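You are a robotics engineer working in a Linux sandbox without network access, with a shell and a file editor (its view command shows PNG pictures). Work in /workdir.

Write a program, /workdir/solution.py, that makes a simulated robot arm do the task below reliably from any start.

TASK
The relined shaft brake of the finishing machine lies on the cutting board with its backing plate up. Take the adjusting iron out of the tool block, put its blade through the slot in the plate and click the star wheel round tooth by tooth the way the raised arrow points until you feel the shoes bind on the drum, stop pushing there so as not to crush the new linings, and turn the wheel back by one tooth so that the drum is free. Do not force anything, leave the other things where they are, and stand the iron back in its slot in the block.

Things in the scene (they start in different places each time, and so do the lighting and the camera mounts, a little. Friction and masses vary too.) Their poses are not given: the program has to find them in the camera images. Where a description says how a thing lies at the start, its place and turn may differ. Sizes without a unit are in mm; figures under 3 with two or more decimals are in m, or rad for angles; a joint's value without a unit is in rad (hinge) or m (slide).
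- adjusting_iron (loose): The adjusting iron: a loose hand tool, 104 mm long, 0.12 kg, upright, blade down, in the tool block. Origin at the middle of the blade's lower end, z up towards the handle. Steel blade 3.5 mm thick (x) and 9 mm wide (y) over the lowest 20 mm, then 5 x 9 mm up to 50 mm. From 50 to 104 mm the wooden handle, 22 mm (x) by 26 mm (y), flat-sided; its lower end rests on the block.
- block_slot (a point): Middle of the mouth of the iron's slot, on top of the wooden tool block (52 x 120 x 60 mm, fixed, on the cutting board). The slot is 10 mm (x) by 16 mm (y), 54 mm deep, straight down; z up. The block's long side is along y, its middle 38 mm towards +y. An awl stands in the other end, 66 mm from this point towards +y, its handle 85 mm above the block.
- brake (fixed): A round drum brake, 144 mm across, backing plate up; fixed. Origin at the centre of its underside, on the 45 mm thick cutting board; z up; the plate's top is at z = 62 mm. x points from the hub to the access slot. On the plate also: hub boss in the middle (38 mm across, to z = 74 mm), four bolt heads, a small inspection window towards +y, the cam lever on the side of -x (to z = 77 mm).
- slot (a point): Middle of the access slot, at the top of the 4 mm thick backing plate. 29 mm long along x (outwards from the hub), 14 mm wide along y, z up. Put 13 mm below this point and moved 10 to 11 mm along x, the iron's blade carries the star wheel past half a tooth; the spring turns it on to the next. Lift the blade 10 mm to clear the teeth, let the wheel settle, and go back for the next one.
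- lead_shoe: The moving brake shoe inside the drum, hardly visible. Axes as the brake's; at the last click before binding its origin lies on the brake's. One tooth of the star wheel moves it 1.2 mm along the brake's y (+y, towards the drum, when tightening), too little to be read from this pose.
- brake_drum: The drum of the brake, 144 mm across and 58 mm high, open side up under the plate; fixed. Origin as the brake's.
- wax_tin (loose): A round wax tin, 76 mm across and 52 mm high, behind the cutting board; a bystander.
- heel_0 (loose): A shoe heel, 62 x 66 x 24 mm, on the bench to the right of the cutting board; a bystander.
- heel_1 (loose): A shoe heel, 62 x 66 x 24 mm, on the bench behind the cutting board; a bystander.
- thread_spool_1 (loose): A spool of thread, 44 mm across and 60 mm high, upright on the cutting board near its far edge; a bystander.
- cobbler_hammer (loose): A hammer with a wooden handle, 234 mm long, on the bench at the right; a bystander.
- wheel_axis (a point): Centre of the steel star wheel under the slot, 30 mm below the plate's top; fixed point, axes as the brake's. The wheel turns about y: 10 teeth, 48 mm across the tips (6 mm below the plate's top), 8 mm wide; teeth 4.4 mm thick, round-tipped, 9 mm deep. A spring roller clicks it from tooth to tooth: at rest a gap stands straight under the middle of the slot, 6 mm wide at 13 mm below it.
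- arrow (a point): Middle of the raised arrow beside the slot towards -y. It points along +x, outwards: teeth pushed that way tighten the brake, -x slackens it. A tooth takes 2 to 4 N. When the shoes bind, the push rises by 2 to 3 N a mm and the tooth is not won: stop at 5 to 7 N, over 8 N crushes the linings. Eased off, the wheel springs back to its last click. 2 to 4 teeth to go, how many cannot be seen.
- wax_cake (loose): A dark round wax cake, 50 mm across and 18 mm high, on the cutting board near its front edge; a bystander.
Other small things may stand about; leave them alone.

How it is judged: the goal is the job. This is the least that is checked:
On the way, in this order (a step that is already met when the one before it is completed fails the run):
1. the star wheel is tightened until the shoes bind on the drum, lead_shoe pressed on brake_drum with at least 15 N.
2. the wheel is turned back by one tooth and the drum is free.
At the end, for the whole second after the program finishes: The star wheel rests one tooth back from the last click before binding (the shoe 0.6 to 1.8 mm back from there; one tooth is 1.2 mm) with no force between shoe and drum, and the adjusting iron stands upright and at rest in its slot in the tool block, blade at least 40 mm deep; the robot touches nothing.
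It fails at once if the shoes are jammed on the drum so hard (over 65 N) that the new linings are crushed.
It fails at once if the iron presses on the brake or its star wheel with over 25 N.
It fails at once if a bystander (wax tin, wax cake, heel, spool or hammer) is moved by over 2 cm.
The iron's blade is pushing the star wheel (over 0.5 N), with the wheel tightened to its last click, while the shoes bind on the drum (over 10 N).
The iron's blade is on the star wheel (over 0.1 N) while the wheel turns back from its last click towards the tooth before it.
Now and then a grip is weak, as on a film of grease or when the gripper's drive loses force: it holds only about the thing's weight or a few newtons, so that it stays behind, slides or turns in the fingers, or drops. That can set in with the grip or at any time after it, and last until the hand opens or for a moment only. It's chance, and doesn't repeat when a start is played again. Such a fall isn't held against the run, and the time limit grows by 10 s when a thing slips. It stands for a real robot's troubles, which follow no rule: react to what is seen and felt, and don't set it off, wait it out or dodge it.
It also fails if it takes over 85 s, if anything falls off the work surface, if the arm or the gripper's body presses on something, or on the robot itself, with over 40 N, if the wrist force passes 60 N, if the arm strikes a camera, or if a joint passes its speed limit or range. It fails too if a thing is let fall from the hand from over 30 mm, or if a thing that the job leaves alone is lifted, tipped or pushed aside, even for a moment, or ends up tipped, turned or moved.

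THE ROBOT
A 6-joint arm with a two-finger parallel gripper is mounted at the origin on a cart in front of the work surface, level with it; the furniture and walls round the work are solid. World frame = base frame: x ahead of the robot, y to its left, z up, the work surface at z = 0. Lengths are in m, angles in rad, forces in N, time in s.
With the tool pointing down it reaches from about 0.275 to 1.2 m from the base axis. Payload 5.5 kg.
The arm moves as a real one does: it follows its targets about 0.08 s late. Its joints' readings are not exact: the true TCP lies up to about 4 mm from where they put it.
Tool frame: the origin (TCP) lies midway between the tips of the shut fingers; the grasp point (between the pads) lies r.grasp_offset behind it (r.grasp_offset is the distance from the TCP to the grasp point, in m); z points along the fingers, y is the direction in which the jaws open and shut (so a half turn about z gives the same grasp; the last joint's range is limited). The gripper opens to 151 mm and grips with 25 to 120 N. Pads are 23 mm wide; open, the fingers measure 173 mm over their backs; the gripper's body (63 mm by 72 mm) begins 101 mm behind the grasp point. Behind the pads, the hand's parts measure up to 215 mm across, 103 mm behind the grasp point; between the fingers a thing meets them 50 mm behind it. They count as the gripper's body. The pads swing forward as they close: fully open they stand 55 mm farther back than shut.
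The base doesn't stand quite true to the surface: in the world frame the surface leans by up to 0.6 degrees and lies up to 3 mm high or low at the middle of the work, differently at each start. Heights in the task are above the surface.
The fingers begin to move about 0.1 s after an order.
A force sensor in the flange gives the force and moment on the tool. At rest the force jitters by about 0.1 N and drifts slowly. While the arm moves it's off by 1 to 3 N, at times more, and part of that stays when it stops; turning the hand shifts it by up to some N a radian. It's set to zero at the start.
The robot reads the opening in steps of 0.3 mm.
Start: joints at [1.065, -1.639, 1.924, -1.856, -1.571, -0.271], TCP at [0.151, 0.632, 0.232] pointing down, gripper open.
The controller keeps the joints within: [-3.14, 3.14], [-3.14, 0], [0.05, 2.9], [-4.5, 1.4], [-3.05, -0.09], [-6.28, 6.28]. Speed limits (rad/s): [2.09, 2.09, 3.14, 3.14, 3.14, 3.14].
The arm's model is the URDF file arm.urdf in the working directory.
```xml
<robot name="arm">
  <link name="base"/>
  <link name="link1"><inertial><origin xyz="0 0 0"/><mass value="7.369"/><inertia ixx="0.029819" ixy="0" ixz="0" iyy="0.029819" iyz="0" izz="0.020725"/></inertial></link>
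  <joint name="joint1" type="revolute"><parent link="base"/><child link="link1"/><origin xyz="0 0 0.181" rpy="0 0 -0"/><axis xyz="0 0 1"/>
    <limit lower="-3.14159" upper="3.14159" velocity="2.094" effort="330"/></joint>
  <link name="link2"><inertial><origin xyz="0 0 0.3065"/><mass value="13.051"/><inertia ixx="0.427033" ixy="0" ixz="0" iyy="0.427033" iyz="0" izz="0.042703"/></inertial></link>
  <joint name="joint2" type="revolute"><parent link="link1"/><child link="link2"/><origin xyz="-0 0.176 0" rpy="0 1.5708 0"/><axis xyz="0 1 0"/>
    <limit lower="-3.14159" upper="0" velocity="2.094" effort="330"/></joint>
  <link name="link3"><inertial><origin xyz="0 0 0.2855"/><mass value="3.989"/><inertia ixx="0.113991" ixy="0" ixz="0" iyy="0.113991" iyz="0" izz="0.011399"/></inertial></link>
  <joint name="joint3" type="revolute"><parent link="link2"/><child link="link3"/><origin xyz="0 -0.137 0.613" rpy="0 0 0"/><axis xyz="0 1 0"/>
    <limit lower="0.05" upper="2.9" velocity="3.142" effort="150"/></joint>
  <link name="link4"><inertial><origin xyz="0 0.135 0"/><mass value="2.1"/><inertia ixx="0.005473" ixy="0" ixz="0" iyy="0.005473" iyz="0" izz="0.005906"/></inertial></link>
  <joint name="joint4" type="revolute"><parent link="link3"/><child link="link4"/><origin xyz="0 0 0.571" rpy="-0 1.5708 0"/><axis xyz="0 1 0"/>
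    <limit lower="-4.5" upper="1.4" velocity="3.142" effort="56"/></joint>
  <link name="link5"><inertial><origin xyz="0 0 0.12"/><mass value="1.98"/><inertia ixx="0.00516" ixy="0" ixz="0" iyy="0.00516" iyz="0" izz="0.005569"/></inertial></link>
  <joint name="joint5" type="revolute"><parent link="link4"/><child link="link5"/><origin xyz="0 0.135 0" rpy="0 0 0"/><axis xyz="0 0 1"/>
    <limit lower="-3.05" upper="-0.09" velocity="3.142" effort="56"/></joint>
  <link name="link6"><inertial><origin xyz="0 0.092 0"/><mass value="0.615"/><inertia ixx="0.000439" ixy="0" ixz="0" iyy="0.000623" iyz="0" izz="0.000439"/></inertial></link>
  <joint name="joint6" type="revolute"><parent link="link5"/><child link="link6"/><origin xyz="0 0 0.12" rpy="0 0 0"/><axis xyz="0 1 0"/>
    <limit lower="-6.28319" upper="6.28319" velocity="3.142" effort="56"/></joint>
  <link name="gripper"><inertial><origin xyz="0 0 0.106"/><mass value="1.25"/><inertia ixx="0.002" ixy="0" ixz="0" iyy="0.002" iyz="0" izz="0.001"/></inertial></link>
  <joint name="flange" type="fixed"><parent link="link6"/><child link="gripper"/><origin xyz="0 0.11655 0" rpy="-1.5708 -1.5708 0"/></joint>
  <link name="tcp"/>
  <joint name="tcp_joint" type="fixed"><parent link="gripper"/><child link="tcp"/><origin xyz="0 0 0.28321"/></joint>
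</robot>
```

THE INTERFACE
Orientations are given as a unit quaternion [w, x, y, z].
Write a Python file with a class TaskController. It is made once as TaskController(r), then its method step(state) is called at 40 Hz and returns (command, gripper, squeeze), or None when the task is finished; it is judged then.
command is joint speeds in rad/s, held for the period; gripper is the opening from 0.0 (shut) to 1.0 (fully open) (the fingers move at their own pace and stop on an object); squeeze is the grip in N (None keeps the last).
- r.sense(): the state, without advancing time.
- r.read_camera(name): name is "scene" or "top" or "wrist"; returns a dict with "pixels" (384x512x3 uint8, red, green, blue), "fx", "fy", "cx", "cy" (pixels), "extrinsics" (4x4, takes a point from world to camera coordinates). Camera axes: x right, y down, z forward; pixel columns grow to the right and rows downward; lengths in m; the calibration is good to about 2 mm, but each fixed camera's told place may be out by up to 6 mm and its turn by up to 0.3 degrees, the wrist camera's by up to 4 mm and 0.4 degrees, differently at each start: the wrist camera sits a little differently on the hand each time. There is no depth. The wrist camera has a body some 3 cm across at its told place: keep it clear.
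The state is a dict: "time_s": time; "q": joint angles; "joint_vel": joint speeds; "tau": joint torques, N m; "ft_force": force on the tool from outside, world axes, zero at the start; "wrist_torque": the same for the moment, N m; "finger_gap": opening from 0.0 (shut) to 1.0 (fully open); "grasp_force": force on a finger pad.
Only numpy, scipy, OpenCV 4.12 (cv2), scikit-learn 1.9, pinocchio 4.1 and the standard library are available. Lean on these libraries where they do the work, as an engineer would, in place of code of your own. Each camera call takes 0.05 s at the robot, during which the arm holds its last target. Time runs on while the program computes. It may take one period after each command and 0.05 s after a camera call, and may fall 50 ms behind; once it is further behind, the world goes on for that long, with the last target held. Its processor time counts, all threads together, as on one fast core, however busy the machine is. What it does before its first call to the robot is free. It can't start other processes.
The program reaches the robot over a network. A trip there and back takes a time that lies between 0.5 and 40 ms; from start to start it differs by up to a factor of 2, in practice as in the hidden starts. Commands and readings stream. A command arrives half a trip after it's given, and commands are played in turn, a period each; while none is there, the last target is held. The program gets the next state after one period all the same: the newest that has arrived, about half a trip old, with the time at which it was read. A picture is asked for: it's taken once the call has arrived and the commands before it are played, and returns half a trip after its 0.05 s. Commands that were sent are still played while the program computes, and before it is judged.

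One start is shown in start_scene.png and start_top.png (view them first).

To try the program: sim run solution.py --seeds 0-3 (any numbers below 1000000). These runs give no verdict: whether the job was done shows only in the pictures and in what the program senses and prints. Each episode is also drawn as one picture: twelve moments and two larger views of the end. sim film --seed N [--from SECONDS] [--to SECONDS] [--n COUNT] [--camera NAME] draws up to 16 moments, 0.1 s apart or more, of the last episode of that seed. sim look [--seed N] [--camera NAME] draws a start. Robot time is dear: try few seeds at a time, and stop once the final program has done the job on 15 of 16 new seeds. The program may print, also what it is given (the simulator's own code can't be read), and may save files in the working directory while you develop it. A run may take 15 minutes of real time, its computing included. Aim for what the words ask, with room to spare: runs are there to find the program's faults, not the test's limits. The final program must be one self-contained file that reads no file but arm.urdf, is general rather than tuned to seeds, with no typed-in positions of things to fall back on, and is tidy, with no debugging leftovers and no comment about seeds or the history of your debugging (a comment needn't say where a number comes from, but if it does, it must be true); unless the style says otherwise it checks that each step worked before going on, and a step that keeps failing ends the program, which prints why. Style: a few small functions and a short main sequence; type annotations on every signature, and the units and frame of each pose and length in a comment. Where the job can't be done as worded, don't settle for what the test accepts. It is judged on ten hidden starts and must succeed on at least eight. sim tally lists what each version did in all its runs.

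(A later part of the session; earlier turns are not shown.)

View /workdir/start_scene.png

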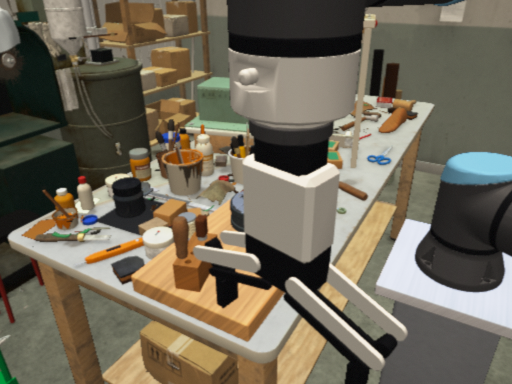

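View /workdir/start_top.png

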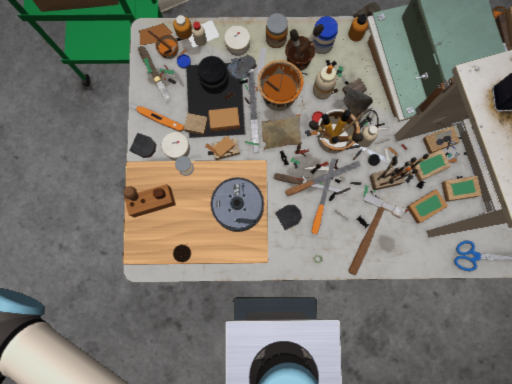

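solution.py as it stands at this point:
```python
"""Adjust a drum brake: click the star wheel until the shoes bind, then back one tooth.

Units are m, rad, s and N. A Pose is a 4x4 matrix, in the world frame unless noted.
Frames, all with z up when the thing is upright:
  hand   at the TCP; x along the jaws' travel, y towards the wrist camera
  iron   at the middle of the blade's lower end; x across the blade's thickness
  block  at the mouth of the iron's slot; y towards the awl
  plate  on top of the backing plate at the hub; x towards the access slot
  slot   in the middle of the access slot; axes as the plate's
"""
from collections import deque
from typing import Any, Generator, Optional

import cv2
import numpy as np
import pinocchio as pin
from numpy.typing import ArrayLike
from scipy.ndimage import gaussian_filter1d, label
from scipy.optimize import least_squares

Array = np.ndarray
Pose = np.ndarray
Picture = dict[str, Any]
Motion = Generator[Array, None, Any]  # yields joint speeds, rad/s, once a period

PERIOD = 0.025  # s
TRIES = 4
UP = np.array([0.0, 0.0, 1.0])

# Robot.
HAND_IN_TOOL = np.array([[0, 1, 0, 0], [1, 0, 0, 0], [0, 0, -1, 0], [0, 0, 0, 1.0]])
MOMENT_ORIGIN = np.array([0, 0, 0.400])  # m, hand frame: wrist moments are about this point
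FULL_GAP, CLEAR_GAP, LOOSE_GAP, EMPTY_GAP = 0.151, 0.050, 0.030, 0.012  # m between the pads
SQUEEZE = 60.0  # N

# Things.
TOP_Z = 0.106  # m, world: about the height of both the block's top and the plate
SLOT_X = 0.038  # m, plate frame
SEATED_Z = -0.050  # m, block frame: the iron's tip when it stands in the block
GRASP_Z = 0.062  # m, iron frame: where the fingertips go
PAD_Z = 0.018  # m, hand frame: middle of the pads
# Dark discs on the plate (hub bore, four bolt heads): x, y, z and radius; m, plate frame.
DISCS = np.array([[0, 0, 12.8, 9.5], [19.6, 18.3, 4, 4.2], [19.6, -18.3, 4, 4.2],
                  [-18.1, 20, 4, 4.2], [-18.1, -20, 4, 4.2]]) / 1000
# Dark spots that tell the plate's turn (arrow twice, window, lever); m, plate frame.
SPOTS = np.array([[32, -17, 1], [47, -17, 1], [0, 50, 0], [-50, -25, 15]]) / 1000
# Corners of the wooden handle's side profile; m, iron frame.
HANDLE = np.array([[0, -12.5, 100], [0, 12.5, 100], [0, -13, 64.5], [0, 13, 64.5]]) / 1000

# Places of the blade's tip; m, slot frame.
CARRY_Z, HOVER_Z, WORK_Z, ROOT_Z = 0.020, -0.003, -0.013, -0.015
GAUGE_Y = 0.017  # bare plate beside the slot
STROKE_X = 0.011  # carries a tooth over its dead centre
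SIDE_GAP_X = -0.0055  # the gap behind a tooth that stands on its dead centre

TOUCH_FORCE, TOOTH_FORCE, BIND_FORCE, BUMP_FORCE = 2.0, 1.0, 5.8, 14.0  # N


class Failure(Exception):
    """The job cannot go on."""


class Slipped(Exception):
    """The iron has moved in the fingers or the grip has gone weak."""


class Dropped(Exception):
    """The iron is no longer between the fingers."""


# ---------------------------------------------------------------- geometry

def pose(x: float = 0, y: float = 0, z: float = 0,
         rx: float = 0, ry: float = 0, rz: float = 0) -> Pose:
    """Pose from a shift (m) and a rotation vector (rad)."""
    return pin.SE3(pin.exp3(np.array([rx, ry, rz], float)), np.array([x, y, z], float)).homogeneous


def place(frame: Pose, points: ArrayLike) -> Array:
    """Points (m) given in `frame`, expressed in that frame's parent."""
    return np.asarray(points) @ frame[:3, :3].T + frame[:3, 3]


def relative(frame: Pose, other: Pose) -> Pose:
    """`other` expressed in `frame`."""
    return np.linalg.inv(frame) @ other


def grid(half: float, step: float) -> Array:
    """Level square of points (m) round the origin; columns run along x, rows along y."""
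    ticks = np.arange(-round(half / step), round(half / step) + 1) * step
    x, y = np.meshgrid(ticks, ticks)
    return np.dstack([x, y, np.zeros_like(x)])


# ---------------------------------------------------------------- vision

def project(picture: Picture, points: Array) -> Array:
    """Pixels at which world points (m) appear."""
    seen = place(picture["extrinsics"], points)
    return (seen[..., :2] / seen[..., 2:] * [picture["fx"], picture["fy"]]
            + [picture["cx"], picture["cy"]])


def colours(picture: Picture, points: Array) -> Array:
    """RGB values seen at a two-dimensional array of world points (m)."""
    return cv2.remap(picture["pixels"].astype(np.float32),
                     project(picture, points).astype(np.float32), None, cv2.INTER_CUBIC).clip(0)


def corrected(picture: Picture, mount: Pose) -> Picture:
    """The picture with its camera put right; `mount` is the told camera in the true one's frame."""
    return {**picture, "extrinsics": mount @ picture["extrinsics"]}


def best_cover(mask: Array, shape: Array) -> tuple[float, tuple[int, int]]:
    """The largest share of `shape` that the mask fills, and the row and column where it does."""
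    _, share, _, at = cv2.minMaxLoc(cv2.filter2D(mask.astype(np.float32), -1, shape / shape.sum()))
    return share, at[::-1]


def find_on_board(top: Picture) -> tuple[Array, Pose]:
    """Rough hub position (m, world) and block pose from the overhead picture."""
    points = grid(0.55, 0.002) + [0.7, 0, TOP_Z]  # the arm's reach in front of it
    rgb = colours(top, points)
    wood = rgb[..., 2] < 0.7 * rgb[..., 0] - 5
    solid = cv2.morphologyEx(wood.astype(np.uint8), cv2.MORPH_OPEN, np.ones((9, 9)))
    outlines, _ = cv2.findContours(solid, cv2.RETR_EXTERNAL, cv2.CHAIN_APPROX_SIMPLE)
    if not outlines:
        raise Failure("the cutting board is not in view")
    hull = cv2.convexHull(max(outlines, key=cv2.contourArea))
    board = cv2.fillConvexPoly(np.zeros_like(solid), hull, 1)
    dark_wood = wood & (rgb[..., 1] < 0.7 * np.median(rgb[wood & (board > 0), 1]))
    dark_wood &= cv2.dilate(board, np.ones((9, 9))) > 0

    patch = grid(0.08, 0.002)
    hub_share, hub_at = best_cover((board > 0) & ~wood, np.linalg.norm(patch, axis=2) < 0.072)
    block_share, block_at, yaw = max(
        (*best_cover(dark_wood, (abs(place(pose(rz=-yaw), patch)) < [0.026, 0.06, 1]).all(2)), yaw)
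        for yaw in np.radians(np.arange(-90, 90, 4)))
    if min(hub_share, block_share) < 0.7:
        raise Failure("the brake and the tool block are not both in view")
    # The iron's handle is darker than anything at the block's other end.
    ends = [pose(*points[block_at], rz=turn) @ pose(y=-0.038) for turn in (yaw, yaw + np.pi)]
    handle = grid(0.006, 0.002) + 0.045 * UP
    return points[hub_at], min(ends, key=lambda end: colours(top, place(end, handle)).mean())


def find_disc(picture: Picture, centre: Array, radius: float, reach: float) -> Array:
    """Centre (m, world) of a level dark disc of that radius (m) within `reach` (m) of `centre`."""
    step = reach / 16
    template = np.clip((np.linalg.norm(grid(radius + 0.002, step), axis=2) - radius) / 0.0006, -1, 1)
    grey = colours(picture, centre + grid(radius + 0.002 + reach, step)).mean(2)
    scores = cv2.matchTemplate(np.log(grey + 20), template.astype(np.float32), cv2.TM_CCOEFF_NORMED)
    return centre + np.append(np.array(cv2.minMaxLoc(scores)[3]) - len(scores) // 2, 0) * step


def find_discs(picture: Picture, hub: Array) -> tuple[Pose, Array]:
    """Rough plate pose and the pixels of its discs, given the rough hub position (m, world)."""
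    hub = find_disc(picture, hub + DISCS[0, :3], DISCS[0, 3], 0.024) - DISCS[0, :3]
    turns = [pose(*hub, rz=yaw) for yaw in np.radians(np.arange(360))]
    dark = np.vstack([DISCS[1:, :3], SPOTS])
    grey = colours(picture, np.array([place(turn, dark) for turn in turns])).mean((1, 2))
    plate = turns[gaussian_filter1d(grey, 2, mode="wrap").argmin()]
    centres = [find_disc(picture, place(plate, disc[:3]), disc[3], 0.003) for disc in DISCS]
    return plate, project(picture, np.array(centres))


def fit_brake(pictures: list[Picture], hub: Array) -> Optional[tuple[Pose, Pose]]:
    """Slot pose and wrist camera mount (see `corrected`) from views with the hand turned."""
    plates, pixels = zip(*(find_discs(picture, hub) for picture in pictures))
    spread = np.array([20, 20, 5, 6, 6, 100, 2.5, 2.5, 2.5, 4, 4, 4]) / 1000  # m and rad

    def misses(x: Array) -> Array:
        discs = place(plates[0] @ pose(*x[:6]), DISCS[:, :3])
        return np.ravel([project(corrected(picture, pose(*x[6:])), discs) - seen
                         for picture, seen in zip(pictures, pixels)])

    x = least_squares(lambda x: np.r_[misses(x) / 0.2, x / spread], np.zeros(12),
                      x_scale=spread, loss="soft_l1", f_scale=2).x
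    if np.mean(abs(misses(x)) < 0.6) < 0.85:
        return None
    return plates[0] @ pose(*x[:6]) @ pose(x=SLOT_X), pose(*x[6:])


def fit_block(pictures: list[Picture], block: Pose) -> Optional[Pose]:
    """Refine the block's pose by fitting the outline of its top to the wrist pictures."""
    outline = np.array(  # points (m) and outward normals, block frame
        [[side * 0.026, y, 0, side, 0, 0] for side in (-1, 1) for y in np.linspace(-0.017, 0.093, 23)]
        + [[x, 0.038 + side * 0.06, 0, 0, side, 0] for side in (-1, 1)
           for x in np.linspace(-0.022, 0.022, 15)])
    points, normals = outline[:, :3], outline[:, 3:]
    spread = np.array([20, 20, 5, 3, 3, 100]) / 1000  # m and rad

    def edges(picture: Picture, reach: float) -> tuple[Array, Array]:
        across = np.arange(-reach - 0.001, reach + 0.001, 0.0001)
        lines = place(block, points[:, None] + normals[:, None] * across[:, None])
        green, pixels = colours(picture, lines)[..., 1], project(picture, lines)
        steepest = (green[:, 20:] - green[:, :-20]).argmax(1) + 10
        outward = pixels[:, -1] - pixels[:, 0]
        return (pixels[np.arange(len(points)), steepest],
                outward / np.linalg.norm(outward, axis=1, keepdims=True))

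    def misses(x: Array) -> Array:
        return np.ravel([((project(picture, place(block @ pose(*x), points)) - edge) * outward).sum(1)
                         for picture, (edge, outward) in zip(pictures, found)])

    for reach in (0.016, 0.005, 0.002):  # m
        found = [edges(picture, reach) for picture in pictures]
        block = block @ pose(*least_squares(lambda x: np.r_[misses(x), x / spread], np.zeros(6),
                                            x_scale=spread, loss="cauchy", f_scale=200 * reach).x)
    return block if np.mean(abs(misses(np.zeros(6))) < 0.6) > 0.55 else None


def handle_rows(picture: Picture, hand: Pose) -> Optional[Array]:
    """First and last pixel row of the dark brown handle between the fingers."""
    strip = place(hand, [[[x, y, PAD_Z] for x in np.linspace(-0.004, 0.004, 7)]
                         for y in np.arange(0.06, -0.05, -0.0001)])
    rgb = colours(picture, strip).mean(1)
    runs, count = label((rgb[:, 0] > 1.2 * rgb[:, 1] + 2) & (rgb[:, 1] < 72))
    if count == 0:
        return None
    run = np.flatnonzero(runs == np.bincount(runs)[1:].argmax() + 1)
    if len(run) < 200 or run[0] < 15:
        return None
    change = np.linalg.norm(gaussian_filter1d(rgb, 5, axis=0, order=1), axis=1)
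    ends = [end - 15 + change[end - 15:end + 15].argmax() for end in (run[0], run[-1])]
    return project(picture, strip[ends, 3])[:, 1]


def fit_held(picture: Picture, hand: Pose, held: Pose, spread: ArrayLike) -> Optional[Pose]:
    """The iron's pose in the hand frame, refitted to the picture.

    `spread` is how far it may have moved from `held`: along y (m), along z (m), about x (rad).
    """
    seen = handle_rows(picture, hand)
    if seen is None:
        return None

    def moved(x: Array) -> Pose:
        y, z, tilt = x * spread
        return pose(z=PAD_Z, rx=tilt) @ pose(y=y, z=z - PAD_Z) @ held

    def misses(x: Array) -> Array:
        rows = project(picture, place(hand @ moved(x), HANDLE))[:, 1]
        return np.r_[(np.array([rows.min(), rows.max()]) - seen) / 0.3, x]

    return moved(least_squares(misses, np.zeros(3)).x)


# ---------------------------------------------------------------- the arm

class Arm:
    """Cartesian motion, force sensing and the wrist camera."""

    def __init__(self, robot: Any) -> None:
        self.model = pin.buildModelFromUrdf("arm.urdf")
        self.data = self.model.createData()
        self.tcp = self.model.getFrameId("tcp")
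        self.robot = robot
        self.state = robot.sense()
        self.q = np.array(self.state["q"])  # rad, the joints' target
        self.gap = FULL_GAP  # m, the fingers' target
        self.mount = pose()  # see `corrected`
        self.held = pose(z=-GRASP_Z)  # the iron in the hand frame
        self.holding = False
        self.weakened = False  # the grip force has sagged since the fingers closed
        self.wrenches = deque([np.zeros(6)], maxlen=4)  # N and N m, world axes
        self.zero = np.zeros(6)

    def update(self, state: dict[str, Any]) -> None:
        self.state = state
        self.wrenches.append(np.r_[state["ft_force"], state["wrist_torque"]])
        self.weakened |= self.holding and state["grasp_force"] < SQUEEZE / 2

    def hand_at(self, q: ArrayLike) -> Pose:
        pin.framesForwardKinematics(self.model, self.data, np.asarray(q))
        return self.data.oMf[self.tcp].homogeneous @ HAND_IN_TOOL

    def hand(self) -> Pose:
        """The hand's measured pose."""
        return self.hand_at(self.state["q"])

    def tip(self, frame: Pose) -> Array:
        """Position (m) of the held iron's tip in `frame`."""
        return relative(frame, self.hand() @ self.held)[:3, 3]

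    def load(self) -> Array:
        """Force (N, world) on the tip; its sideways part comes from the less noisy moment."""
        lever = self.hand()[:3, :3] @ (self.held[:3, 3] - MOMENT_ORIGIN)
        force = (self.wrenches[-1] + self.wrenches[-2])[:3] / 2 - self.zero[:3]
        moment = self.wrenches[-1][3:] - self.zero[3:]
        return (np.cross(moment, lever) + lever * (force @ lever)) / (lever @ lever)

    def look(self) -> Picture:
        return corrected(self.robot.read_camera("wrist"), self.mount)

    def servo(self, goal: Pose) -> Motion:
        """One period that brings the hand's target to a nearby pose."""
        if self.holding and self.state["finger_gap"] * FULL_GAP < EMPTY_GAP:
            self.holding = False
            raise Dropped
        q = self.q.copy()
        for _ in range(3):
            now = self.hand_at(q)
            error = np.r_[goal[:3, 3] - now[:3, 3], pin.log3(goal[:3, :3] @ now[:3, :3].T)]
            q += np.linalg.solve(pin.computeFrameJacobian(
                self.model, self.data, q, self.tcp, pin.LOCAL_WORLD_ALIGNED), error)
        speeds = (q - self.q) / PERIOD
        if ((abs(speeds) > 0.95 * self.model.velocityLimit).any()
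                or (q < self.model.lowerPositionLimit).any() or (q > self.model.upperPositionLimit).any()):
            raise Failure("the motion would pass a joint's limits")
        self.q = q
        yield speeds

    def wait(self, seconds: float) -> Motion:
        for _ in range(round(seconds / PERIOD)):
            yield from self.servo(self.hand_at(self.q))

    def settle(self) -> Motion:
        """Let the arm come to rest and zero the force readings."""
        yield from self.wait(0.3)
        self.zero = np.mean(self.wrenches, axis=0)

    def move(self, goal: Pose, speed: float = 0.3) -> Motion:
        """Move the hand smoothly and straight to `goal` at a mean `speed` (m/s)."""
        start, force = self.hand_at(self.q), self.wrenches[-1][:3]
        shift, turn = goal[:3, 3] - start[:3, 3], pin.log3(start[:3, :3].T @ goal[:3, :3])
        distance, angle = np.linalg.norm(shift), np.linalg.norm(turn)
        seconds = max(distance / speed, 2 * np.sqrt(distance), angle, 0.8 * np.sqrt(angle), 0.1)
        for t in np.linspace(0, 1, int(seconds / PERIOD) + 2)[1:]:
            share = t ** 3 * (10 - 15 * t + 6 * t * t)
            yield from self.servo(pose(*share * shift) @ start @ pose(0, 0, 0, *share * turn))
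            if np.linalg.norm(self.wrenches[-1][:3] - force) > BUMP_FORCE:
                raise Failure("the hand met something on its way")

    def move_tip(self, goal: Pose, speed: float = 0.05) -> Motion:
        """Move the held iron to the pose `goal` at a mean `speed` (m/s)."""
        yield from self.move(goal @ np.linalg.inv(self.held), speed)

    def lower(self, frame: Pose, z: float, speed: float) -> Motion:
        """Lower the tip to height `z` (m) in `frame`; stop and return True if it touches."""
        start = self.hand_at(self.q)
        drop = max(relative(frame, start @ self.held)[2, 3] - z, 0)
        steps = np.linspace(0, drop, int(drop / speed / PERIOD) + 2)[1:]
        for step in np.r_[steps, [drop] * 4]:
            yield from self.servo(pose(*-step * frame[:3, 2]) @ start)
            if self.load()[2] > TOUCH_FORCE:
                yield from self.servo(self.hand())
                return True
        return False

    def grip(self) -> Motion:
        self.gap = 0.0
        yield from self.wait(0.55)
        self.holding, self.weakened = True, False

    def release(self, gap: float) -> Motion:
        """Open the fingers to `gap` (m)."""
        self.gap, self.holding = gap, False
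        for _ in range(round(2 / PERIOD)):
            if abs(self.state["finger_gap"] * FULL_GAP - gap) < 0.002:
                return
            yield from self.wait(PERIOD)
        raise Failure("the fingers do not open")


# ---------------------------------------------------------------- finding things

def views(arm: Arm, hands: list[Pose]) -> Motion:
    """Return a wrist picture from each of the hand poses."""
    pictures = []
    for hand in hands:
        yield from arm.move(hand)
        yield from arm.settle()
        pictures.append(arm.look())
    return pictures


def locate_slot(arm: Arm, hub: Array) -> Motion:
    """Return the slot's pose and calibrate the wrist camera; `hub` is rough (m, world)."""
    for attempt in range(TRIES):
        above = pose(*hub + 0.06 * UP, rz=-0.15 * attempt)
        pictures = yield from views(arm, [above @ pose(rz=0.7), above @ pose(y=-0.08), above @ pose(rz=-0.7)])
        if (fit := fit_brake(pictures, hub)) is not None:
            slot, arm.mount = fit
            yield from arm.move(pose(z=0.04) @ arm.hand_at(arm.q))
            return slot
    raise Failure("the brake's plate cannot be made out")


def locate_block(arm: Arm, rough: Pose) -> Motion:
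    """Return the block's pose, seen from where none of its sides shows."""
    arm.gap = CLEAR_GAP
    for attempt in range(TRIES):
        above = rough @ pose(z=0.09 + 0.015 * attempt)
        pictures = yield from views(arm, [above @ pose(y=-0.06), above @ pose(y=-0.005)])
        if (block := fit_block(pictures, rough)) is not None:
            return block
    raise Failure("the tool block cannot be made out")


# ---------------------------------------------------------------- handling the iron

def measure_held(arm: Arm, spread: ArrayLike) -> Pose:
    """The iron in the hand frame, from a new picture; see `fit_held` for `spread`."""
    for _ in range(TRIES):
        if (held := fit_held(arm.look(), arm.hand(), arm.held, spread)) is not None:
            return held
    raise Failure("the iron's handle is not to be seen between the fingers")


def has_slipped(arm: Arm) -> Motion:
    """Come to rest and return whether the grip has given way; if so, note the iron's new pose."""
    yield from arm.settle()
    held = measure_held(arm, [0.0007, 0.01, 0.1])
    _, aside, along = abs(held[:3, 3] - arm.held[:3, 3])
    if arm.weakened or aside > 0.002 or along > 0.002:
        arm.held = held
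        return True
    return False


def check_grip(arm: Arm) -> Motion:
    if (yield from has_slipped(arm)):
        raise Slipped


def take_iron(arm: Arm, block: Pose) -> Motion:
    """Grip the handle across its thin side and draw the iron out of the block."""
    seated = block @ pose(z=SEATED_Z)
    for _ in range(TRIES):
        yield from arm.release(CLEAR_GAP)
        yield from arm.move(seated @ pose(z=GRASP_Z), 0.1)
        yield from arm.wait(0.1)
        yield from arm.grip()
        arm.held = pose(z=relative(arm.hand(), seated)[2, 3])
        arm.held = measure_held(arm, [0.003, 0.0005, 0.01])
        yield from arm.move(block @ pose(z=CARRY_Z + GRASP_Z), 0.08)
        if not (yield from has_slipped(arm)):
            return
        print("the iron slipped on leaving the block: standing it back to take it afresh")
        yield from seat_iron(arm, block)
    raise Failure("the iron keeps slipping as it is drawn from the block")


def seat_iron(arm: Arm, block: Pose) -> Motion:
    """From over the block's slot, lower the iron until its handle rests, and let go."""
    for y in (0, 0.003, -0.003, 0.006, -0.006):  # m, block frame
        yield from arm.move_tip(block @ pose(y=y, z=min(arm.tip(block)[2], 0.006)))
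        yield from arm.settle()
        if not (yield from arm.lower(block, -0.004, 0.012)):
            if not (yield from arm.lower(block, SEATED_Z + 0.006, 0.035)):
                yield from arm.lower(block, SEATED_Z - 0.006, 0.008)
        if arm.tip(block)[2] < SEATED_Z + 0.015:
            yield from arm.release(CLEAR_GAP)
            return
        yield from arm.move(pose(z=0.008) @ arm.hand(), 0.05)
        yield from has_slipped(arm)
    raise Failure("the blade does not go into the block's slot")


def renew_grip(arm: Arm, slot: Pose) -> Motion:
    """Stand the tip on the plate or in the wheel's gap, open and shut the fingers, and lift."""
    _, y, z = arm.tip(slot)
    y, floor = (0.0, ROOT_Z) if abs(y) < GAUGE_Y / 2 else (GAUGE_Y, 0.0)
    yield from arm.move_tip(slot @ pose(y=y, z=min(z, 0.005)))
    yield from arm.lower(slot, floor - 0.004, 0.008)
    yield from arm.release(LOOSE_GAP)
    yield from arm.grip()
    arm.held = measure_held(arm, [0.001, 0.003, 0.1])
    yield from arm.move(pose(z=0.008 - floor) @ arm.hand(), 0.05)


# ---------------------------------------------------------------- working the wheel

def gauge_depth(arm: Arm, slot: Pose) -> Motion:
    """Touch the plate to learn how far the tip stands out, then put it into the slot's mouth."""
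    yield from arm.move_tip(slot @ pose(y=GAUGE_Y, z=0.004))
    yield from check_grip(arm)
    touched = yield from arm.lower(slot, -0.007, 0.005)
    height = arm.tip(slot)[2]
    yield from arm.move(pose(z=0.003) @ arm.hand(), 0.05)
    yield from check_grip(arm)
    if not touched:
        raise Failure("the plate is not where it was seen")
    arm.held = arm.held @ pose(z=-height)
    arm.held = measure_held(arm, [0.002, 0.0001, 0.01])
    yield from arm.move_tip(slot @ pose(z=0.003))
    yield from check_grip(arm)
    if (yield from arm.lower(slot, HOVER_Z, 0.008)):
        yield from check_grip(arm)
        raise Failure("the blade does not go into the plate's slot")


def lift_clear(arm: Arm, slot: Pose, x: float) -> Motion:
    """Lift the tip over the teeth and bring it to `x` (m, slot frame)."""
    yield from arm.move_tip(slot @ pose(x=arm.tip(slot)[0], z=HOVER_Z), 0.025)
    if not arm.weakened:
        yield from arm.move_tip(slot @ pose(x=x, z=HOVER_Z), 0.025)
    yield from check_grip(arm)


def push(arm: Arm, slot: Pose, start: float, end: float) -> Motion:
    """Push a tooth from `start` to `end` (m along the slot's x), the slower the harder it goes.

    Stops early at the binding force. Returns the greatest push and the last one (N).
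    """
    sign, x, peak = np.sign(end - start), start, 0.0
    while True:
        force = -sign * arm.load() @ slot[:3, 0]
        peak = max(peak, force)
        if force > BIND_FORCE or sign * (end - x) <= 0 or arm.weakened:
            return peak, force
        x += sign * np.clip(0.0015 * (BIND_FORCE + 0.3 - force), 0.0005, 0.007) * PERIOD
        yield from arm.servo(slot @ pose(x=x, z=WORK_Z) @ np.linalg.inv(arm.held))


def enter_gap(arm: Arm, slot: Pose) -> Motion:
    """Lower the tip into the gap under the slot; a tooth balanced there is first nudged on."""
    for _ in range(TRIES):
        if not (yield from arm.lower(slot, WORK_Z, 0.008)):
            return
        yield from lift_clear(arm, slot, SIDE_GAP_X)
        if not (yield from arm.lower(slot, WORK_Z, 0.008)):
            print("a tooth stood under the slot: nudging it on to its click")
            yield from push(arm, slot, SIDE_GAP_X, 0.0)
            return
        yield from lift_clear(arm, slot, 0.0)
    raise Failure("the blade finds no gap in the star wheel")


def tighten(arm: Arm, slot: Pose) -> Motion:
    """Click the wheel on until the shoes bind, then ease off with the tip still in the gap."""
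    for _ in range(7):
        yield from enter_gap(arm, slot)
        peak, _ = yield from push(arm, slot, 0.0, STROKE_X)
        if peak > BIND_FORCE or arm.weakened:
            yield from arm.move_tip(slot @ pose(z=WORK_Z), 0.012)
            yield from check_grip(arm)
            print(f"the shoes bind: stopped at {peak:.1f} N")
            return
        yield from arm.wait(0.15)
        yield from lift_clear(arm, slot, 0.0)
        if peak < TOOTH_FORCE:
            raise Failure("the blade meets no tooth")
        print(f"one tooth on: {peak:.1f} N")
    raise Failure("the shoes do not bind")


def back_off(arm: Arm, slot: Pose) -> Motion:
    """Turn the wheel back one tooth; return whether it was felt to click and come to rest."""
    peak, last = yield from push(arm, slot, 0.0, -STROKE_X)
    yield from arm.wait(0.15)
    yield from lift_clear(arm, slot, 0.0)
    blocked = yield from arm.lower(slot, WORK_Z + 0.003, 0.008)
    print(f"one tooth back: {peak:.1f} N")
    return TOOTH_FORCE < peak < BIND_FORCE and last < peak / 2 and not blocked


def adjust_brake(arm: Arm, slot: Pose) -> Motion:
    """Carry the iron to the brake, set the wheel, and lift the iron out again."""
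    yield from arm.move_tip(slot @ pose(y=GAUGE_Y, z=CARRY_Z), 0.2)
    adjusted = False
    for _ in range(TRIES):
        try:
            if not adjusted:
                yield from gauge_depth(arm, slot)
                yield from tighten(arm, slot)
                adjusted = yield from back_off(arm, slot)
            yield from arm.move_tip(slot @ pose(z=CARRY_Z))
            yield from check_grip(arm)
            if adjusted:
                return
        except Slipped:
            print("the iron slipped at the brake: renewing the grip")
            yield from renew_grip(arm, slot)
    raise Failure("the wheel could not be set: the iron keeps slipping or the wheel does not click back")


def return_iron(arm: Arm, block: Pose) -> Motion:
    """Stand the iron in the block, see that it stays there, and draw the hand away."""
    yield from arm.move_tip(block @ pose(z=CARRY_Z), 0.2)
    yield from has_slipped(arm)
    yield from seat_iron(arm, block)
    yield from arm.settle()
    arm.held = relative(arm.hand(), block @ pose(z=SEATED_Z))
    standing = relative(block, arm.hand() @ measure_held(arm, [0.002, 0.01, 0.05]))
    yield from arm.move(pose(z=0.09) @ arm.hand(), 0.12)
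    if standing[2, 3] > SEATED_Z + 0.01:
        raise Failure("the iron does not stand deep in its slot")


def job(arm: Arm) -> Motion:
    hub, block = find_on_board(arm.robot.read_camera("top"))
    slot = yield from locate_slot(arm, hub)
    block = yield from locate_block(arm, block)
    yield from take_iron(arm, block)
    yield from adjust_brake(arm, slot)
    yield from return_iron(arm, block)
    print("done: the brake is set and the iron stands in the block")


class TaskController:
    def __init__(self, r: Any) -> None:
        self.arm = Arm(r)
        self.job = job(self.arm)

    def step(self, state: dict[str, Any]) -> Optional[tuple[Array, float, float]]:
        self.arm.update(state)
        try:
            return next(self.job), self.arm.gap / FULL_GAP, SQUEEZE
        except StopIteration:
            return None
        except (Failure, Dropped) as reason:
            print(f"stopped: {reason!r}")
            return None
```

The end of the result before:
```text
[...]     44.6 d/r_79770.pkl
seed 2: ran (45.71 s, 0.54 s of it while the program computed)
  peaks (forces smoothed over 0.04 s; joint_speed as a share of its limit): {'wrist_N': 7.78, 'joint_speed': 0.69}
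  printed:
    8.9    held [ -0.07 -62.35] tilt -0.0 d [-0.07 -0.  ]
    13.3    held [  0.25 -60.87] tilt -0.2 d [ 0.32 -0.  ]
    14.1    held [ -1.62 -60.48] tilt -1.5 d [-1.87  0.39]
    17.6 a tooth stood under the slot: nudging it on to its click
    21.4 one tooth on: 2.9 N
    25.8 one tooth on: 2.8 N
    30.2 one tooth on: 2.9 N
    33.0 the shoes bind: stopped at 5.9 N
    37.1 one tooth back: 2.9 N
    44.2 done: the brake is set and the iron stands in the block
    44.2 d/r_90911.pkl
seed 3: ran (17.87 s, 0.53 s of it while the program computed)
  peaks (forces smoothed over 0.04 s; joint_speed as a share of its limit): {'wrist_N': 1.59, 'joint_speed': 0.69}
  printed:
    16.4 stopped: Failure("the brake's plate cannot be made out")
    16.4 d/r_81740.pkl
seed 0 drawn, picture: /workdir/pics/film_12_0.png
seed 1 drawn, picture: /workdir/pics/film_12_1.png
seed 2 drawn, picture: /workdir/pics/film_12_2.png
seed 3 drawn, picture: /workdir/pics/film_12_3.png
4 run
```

```bash
cd /workdir; cat > t7.py <<'E'
from solution import *
import pickle
np.set_printoptions(precision=2,suppress=True,linewidth=170)
P,L,X=pickle.load(open('d/r_81740.pkl','rb'));hub,b=find_on_board(P[0]);print(hub*1e3)
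o=[]
for c in P[1:4]:
    pl,px=find_discs(c,hub);im=cv2.resize(c['pixels'][...,::-1],None,fx=3,fy=3,interpolation=cv2.INTER_CUBIC)
    for p in px:cv2.circle(im,tuple((p*3+1).astype(int)),2,(0,0,255),-1)
    u,v=(px[0]*3).astype(int);o.append(im[max(v-280,0):max(v-280,0)+560,u-300:u+300])
rows=[np.hstack(o)]
for f in ['86394','79770','90911']:
    P,L,X=pickle.load(open(f'd/r_{f}.pkl','rb'));o=[]
    print(np.array([np.r_[c['t'],handle_rows(corrected(c,c['mount']),c['hand'])] for c in P[6:-3]]).T.round(1))
    rows.append(np.hstack([cv2.resize(c['pixels'][170:260,218:268,::-1],None,fx=4,fy=4,interpolation=cv2.INTER_NEAREST) for c in P[6:15]]))
cv2.imwrite('m.png',np.vstack(rows))
E
python3 t7.py
```

View /workdir/m.png

```text
[502. 130. 106.]
[[  8.9  10.2  11.8  13.4  13.4  14.2  19.4  23.9  28.3  32.7  35.5  38.5  40.5  41.8  46. ]
 [190.9 191.  191.  191.  191.  191.3 191.  191.2 191.2 191.2 191.  191.2 191.2 191.2 190.6]
 [241.6 241.5 241.6 241.6 241.6 241.6 241.7 241.7 241.7 241.7 241.6 241.7 241.5 241.5 241.3]]
[[  8.6   9.8  11.2  13.   13.   13.8  17.1  18.3  20.5  20.5  21.3  26.6  31.   33.7  36.8  38.7  39.8  43.8]
 [189.3 189.5 189.5 189.6 189.4 189.9 185.9 185.8 185.8 185.8 185.7 185.7 185.5 185.9 185.7 185.8 185.8 185.5]
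 [239.7 239.5 239.9 239.9 239.9 239.9 234.1 234.  234.1 234.  234.  234.  234.  234.  234.  234.3 234.  233.2]]
[[  8.9  10.1  11.7  13.3  13.3  14.1  16.2  21.4  25.8  30.2  33.   36.1  38.   39.3  43.4]
 [191.4 191.4 191.4 191.4 191.4 191.8 191.7 191.7 191.7 191.5 191.4 191.7 191.4 191.5 191.4]
 [242.1 242.1 242.3 242.3 242.3 242.2 243.  242.5 242.5 242.5 242.3 242.5 242.3 242.1 242.2]]
```

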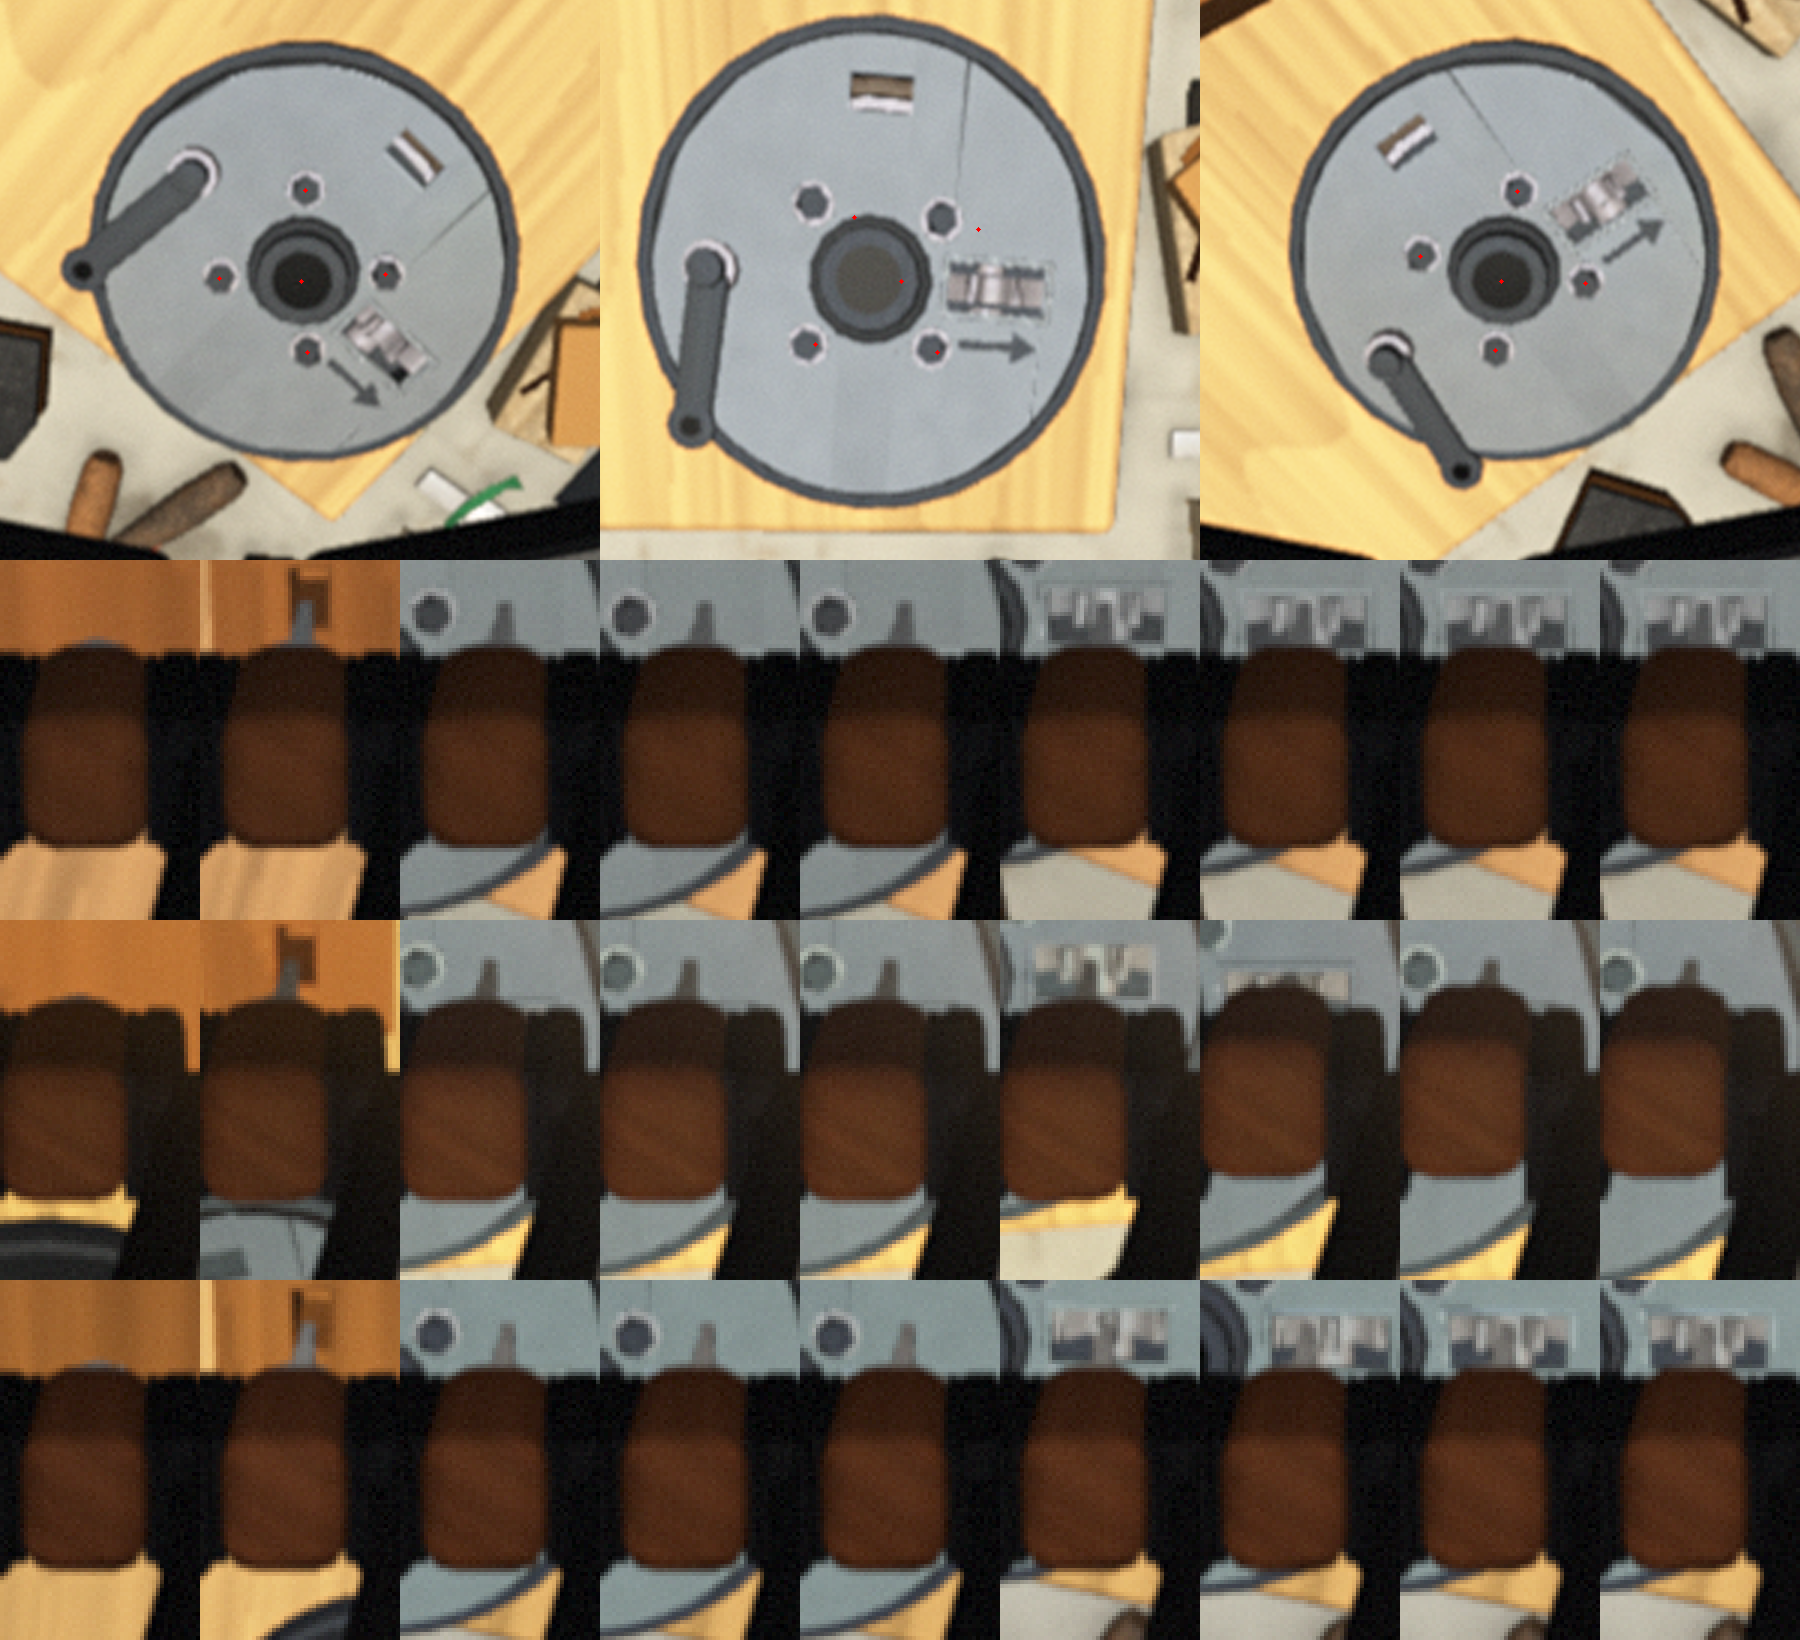

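```bash
cd /workdir; cat > ed1.py <<'E'
s=open('solution.py').read()
def rep(a,b):
    global s
    assert s.count(a)==1,(s.count(a),a);s=s.replace(a,b)
def between(a,b,new):
    global s
    i=s.index(a);j=s.index(b,i);s=s[:i]+new+s[j:]
E
cat > e.py <<'E'
exec(open('ed1.py').read())
between('# Dark discs','# Dark spots','''# Middles of the hub boss and of the bolt heads' tops, and their radii; m, plate frame.
BOSS, BOSS_RADIUS, BOLT_RADIUS = np.array([0, 0, 0.004]), 0.019, 0.0042
BOLTS = np.array([[19.6, 18.3, 5], [19.6, -18.3, 5], [-18.1, 20, 5], [-18.1, -20, 5]]) / 1000
''')
between('def find_discs','def fit_brake','''def find_bolts(picture: Picture, hub: Array) -> tuple[Pose, Array]:
    """Rough plate pose and the bolt heads' pixels, given the rough hub position (m, world)."""
    boss = find_disc(picture, hub + BOSS, BOSS_RADIUS, 0.024)
    hub = find_disc(picture, boss, BOSS_RADIUS, 0.006) - BOSS
    turns = [pose(*hub, rz=yaw) for yaw in np.radians(np.arange(360))]
    dark = np.vstack([BOLTS, SPOTS])
    grey = colours(picture, np.array([place(turn, dark) for turn in turns])).mean((1, 2))
    plate = turns[gaussian_filter1d(grey, 2, mode="wrap").argmin()]
    bolts = [find_disc(picture, bolt, BOLT_RADIUS, 0.003) for bolt in place(plate, BOLTS)]
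    return plate, project(picture, np.array(bolts))


''')
rep('find_discs(','find_bolts(');rep('discs = place(plates[0] @ pose(*x[:6]), DISCS[:, :3])','bolts = place(plates[0] @ pose(*x[:6]), BOLTS)');rep(', discs)',', bolts)')
between('# Dark spots','# Corners','''# Dark spots that tell the plate's turn, two on the arrow and two on the lever; m, plate frame.
SPOTS = np.array([[32, -17, 1], [47, -17, 1], [-50, -10, 15], [-50, -25, 15]]) / 1000
''')
between('def fit_held','    def misses(x: Array) -> Array:\n        rows','''def fit_held(picture: Picture, hand: Pose, seen: Array, held: Pose, play: Play) -> Pose:
    """The iron's pose in the hand frame, moved from `held` to suit the handle's rows `seen`."""

    def moved(x: Array) -> Pose:
        y, z, tilt = x * [play.aside, play.along, play.tilt]
        pivot = held[:3, 3] if play.about_tip else PAD_Z * UP
        return pose(*pivot, rx=tilt) @ pose(*[0, y, z] - pivot) @ held

''')
rep('Any, Generator, Optional','Any, Generator, NamedTuple, Optional')
rep('''class Failure(''','''class Play(NamedTuple):
    """How far the iron is likely to be from where it is expected, in the hand frame."""
    aside: float  # m, along y
    along: float  # m, along z
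    tilt: float  # rad, about x
    about_tip: bool = False  # it tilts about its tip, not about the pads


AT_KNOWN_HEIGHT = Play(0.003, 0.0002, 0.01)
SLIDING = Play(0.0007, 0.015, 0.05)
ON_ITS_TIP = Play(0.0005, 0.001, 0.1, about_tip=True)


class Failure(''')
rep('''        self.holding = False
        self.weakened''','''        self.rows = np.zeros(2)  # the handle's pixel rows when `held` was measured
        self.holding = False
        self.weakened''')
between('def measure_held','def check_grip','''def see_handle(arm: Arm) -> tuple[Picture, Array]:
    """A new wrist picture and the handle's pixel rows in it."""
    for _ in range(TRIES):
        picture = arm.look()
        if (rows := handle_rows(picture, arm.hand())) is not None:
            return picture, rows
    raise Failure("the iron's handle is not to be seen between the fingers")


def measure_held(arm: Arm, play: Play) -> None:
    """Bring the iron's pose in the hand up to date from a new picture."""
    picture, arm.rows = see_handle(arm)
    arm.held = fit_held(picture, arm.hand(), arm.rows, arm.held, play)


def has_slipped(arm: Arm) -> Motion:
    """Come to rest and return whether the grip has given way; if so, note the iron's new pose."""
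    yield from arm.settle()
    moved = abs(see_handle(arm)[1] - arm.rows).max() > 1.2
    if moved:
        measure_held(arm, SLIDING)
    return moved or arm.weakened


''')
rep('arm.held = measure_held(arm, [0.003, 0.0005, 0.01])','measure_held(arm, AT_KNOWN_HEIGHT)')
rep('arm.held = measure_held(arm, [0.001, 0.003, 0.1])','measure_held(arm, ON_ITS_TIP)')
between('    arm.held = measure_held(arm, [0.002, 0.0001','def lift_clear','''    measure_held(arm, AT_KNOWN_HEIGHT)
    yield from enter_mouth(arm, slot)
    yield from check_grip(arm)


''')
rep('''    standing = relative(block, arm.hand() @ measure_held(arm, [0.002, 0.01, 0.05]))
''','''    measure_held(arm, Play(0.002, 0.01, 0.02))
    seated = arm.tip(block)[2] < SEATED_Z + 0.01
''');rep('if standing[2, 3] > SEATED_Z + 0.01','if not seated')
between('def seat_iron','def renew_grip','''def enter_mouth(arm: Arm, mouth: Pose) -> Motion:
    """Put the tip just into the slot at pose `mouth`, feeling to either side if it lands on the rim."""
    held = arm.held
    for aside in (0, 0.0035, -0.0035, 0.007, -0.007):  # m, iron frame
        arm.held = held @ pose(y=aside, rx=aside / (PAD_Z - held[2, 3]))
        yield from arm.move_tip(mouth @ pose(z=0.004))
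        yield from arm.settle()
        if not (yield from arm.lower(mouth, HOVER_Z, 0.008)):
            return
        yield from arm.move(pose(z=0.004) @ arm.hand(), 0.05)
    raise Failure("the blade does not find its way into the slot")


def seat_iron(arm: Arm, block: Pose) -> Motion:
    """From over the block's slot, lower the iron until its handle rests, and let go."""
    yield from enter_mouth(arm, block)
    if not (yield from arm.lower(block, SEATED_Z + 0.006, 0.035)):
        yield from arm.lower(block, SEATED_Z - 0.006, 0.008)
    if arm.tip(block)[2] > SEATED_Z + 0.015:
        raise Failure("the blade sticks in the block's slot")
    yield from arm.release(CLEAR_GAP)


''')
open('solution.py','w').write(s)
s=open('dbg_tail.py').read()
between('def measure_held','class _R','''def measure_held(arm,play):
    o=arm.held;r=arm.rows;_mh(arm,play);h=arm.held
    if play is not AT_KNOWN_HEIGHT or abs(h[1,3])>.001 or abs(h[2,3]+.0622)>.0012:print('   held',h[1:3,3]*1e3,'tilt %.1f'%np.degrees(np.arcsin(h[2,1])),'d',(h-o)[1:3,3]*1e3,'rows',arm.rows-r)
''')
open('dbg_tail.py','w').write(s)
E
python3 e.py; cat solution.py dbg_tail.py > dbg.py; sim run dbg.py --seeds 3-10 | grep -v drawn
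```

```text
seed 3: ran (48.59 s, 0.55 s of it while the program computed)
  peaks (forces smoothed over 0.04 s; joint_speed as a share of its limit): {'wrist_N': 7.86, 'joint_speed': 0.69}
  printed:
    13.5    held [  0.58 -60.  ] tilt 0.0 d [ 0.28 -0.03] rows [0.4  0.12]
    20.0 one tooth on: 3.0 N
    24.4 one tooth on: 3.0 N
    28.8 one tooth on: 3.0 N
    33.2 one tooth on: 3.0 N
    36.0 the shoes bind: stopped at 5.8 N
    40.1 one tooth back: 3.0 N
    46.3    held [  1.01 -60.01] tilt 0.2 d [0.38 2.36] rows [-0.54 -0.12]
    47.1 done: the brake is set and the iron stands in the block
    47.1 d/r_81740.pkl
seed 4: ran (11.64 s, 0.51 s of it while the program computed)
  peaks (forces smoothed over 0.04 s; joint_speed as a share of its limit): {'wrist_N': 6.95, 'joint_speed': 0.7}
  printed:
    10.0 stopped: Failure("the iron's handle is not to be seen between the fingers")
    10.0 d/r_84802.pkl
seed 5: ran (39.93 s, 0.55 s of it while the program computed)
  peaks (forces smoothed over 0.04 s; joint_speed as a share of its limit): {'wrist_N': 7.92, 'joint_speed': 0.69}
  printed:
    19.9 one tooth on: 2.9 N
    24.3 one tooth on: 3.0 N
    27.1 the shoes bind: stopped at 5.9 N
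    31.3 one tooth back: 3.0 N
    37.7    held [  0.16 -62.02] tilt -0.1 d [-0.02  0.35] rows [-0.27 -0.24]
    38.5 done: the brake is set and the iron stands in the block
    38.5 d/r_82678.pkl
seed 6: ran (44.02 s, 0.51 s of it while the program computed)
  peaks (forces smoothed over 0.04 s; joint_speed as a share of its limit): {'wrist_N': 6.42, 'joint_speed': 0.69}
  printed:
    13.2    held [  0.76 -60.11] tilt -0.1 d [ 0.43 -0.02] rows [0.14 0.12]
    19.8 one tooth on: 3.0 N
    24.2 one tooth on: 3.0 N
    28.6 one tooth on: 2.9 N
    31.4 the shoes bind: stopped at 5.9 N
    35.6 one tooth back: 2.9 N
    41.8    held [  0.35 -61.25] tilt -0.1 d [-0.47  1.12] rows [-0.13 -0.24]
    42.6 done: the brake is set and the iron stands in the block
    42.6 d/r_54958.pkl
seed 7: stopped at 9.45 s: the force at the wrist passed 60 N (9.45 s, 0.53 s of it while the program computed)
  peaks (forces smoothed over 0.04 s; joint_speed as a share of its limit): {'wrist_N': 60.88, 'joint_speed': 0.74}
  printed:
    9.3 stopped: Failure('the hand met something on its way')
seed 8: ran (45.04 s, 0.55 s of it while the program computed)
  peaks (forces smoothed over 0.04 s; joint_speed as a share of its limit): {'wrist_N': 8.0, 'joint_speed': 0.7}
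  printed:
    9.9    held [  4.07 -59.87] tilt 3.1 d [3.83 2.47] rows [0.27 2.14]
    9.9 the iron slipped on leaving the block: standing it back to take it afresh
    19.0    held [ -0.45 -59.77] tilt -0.1 d [ 0.45 -0.02] rows [0.27 0.36]
    25.5 one tooth on: 2.9 N
    30.0 one tooth on: 2.8 N
    32.8 the shoes bind: stopped at 5.8 N
    36.9 one tooth back: 2.9 N
    38.9    held [  2.63 -57.85] tilt 2.1 d [3.08 1.92] rows [-0.01  2.12]
    42.8    held [  1.59 -59.45] tilt 1.9 d [-1.24  3.32] rows [ 0.54 -0.1 ]
    43.6 done: the brake is set and the iron stands in the block
    43.6 d/r_76352.pkl
seed 9: ran (19.87 s, 0.56 s of it while the program computed)
  peaks (forces smoothed over 0.04 s; joint_speed as a share of its limit): {'wrist_N': 19.72, 'joint_speed': 0.71}
  printed:
    9.9    held [  0.5  -61.05] tilt 0.1 d [0.45 1.31] rows [0.26 1.08]
    9.9 the iron slipped on leaving the block: standing it back to take it afresh
    15.9    WEAK 27.955760657787323
    15.9 the iron slipped on leaving the block: standing it back to take it afresh
    16.2    weak over 65.0693110213615
    18.4 stopped: Failure("the blade sticks in the block's slot")
    18.4 d/r_86151.pkl
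seed 10: ran (49.02 s, 0.56 s of it while the program computed)
  peaks (forces smoothed over 0.04 s; joint_speed as a share of its limit): {'wrist_N': 6.81, 'joint_speed': 0.69}
  printed:
    20.0 one tooth on: 2.9 N
    24.4 one tooth on: 2.8 N
    28.8 one tooth on: 2.8 N
    33.2 one tooth on: 2.9 N
    36.0 the shoes bind: stopped at 5.8 N
    40.1 one tooth back: 3.0 N
    46.7    held [  1.1  -60.62] tilt 0.2 d [0.66 1.72] rows [-0.53 -0.  ]
    47.6 done: the brake is set and the iron stands in the block
    47.6 d/r_68810.pkl
8 run
```

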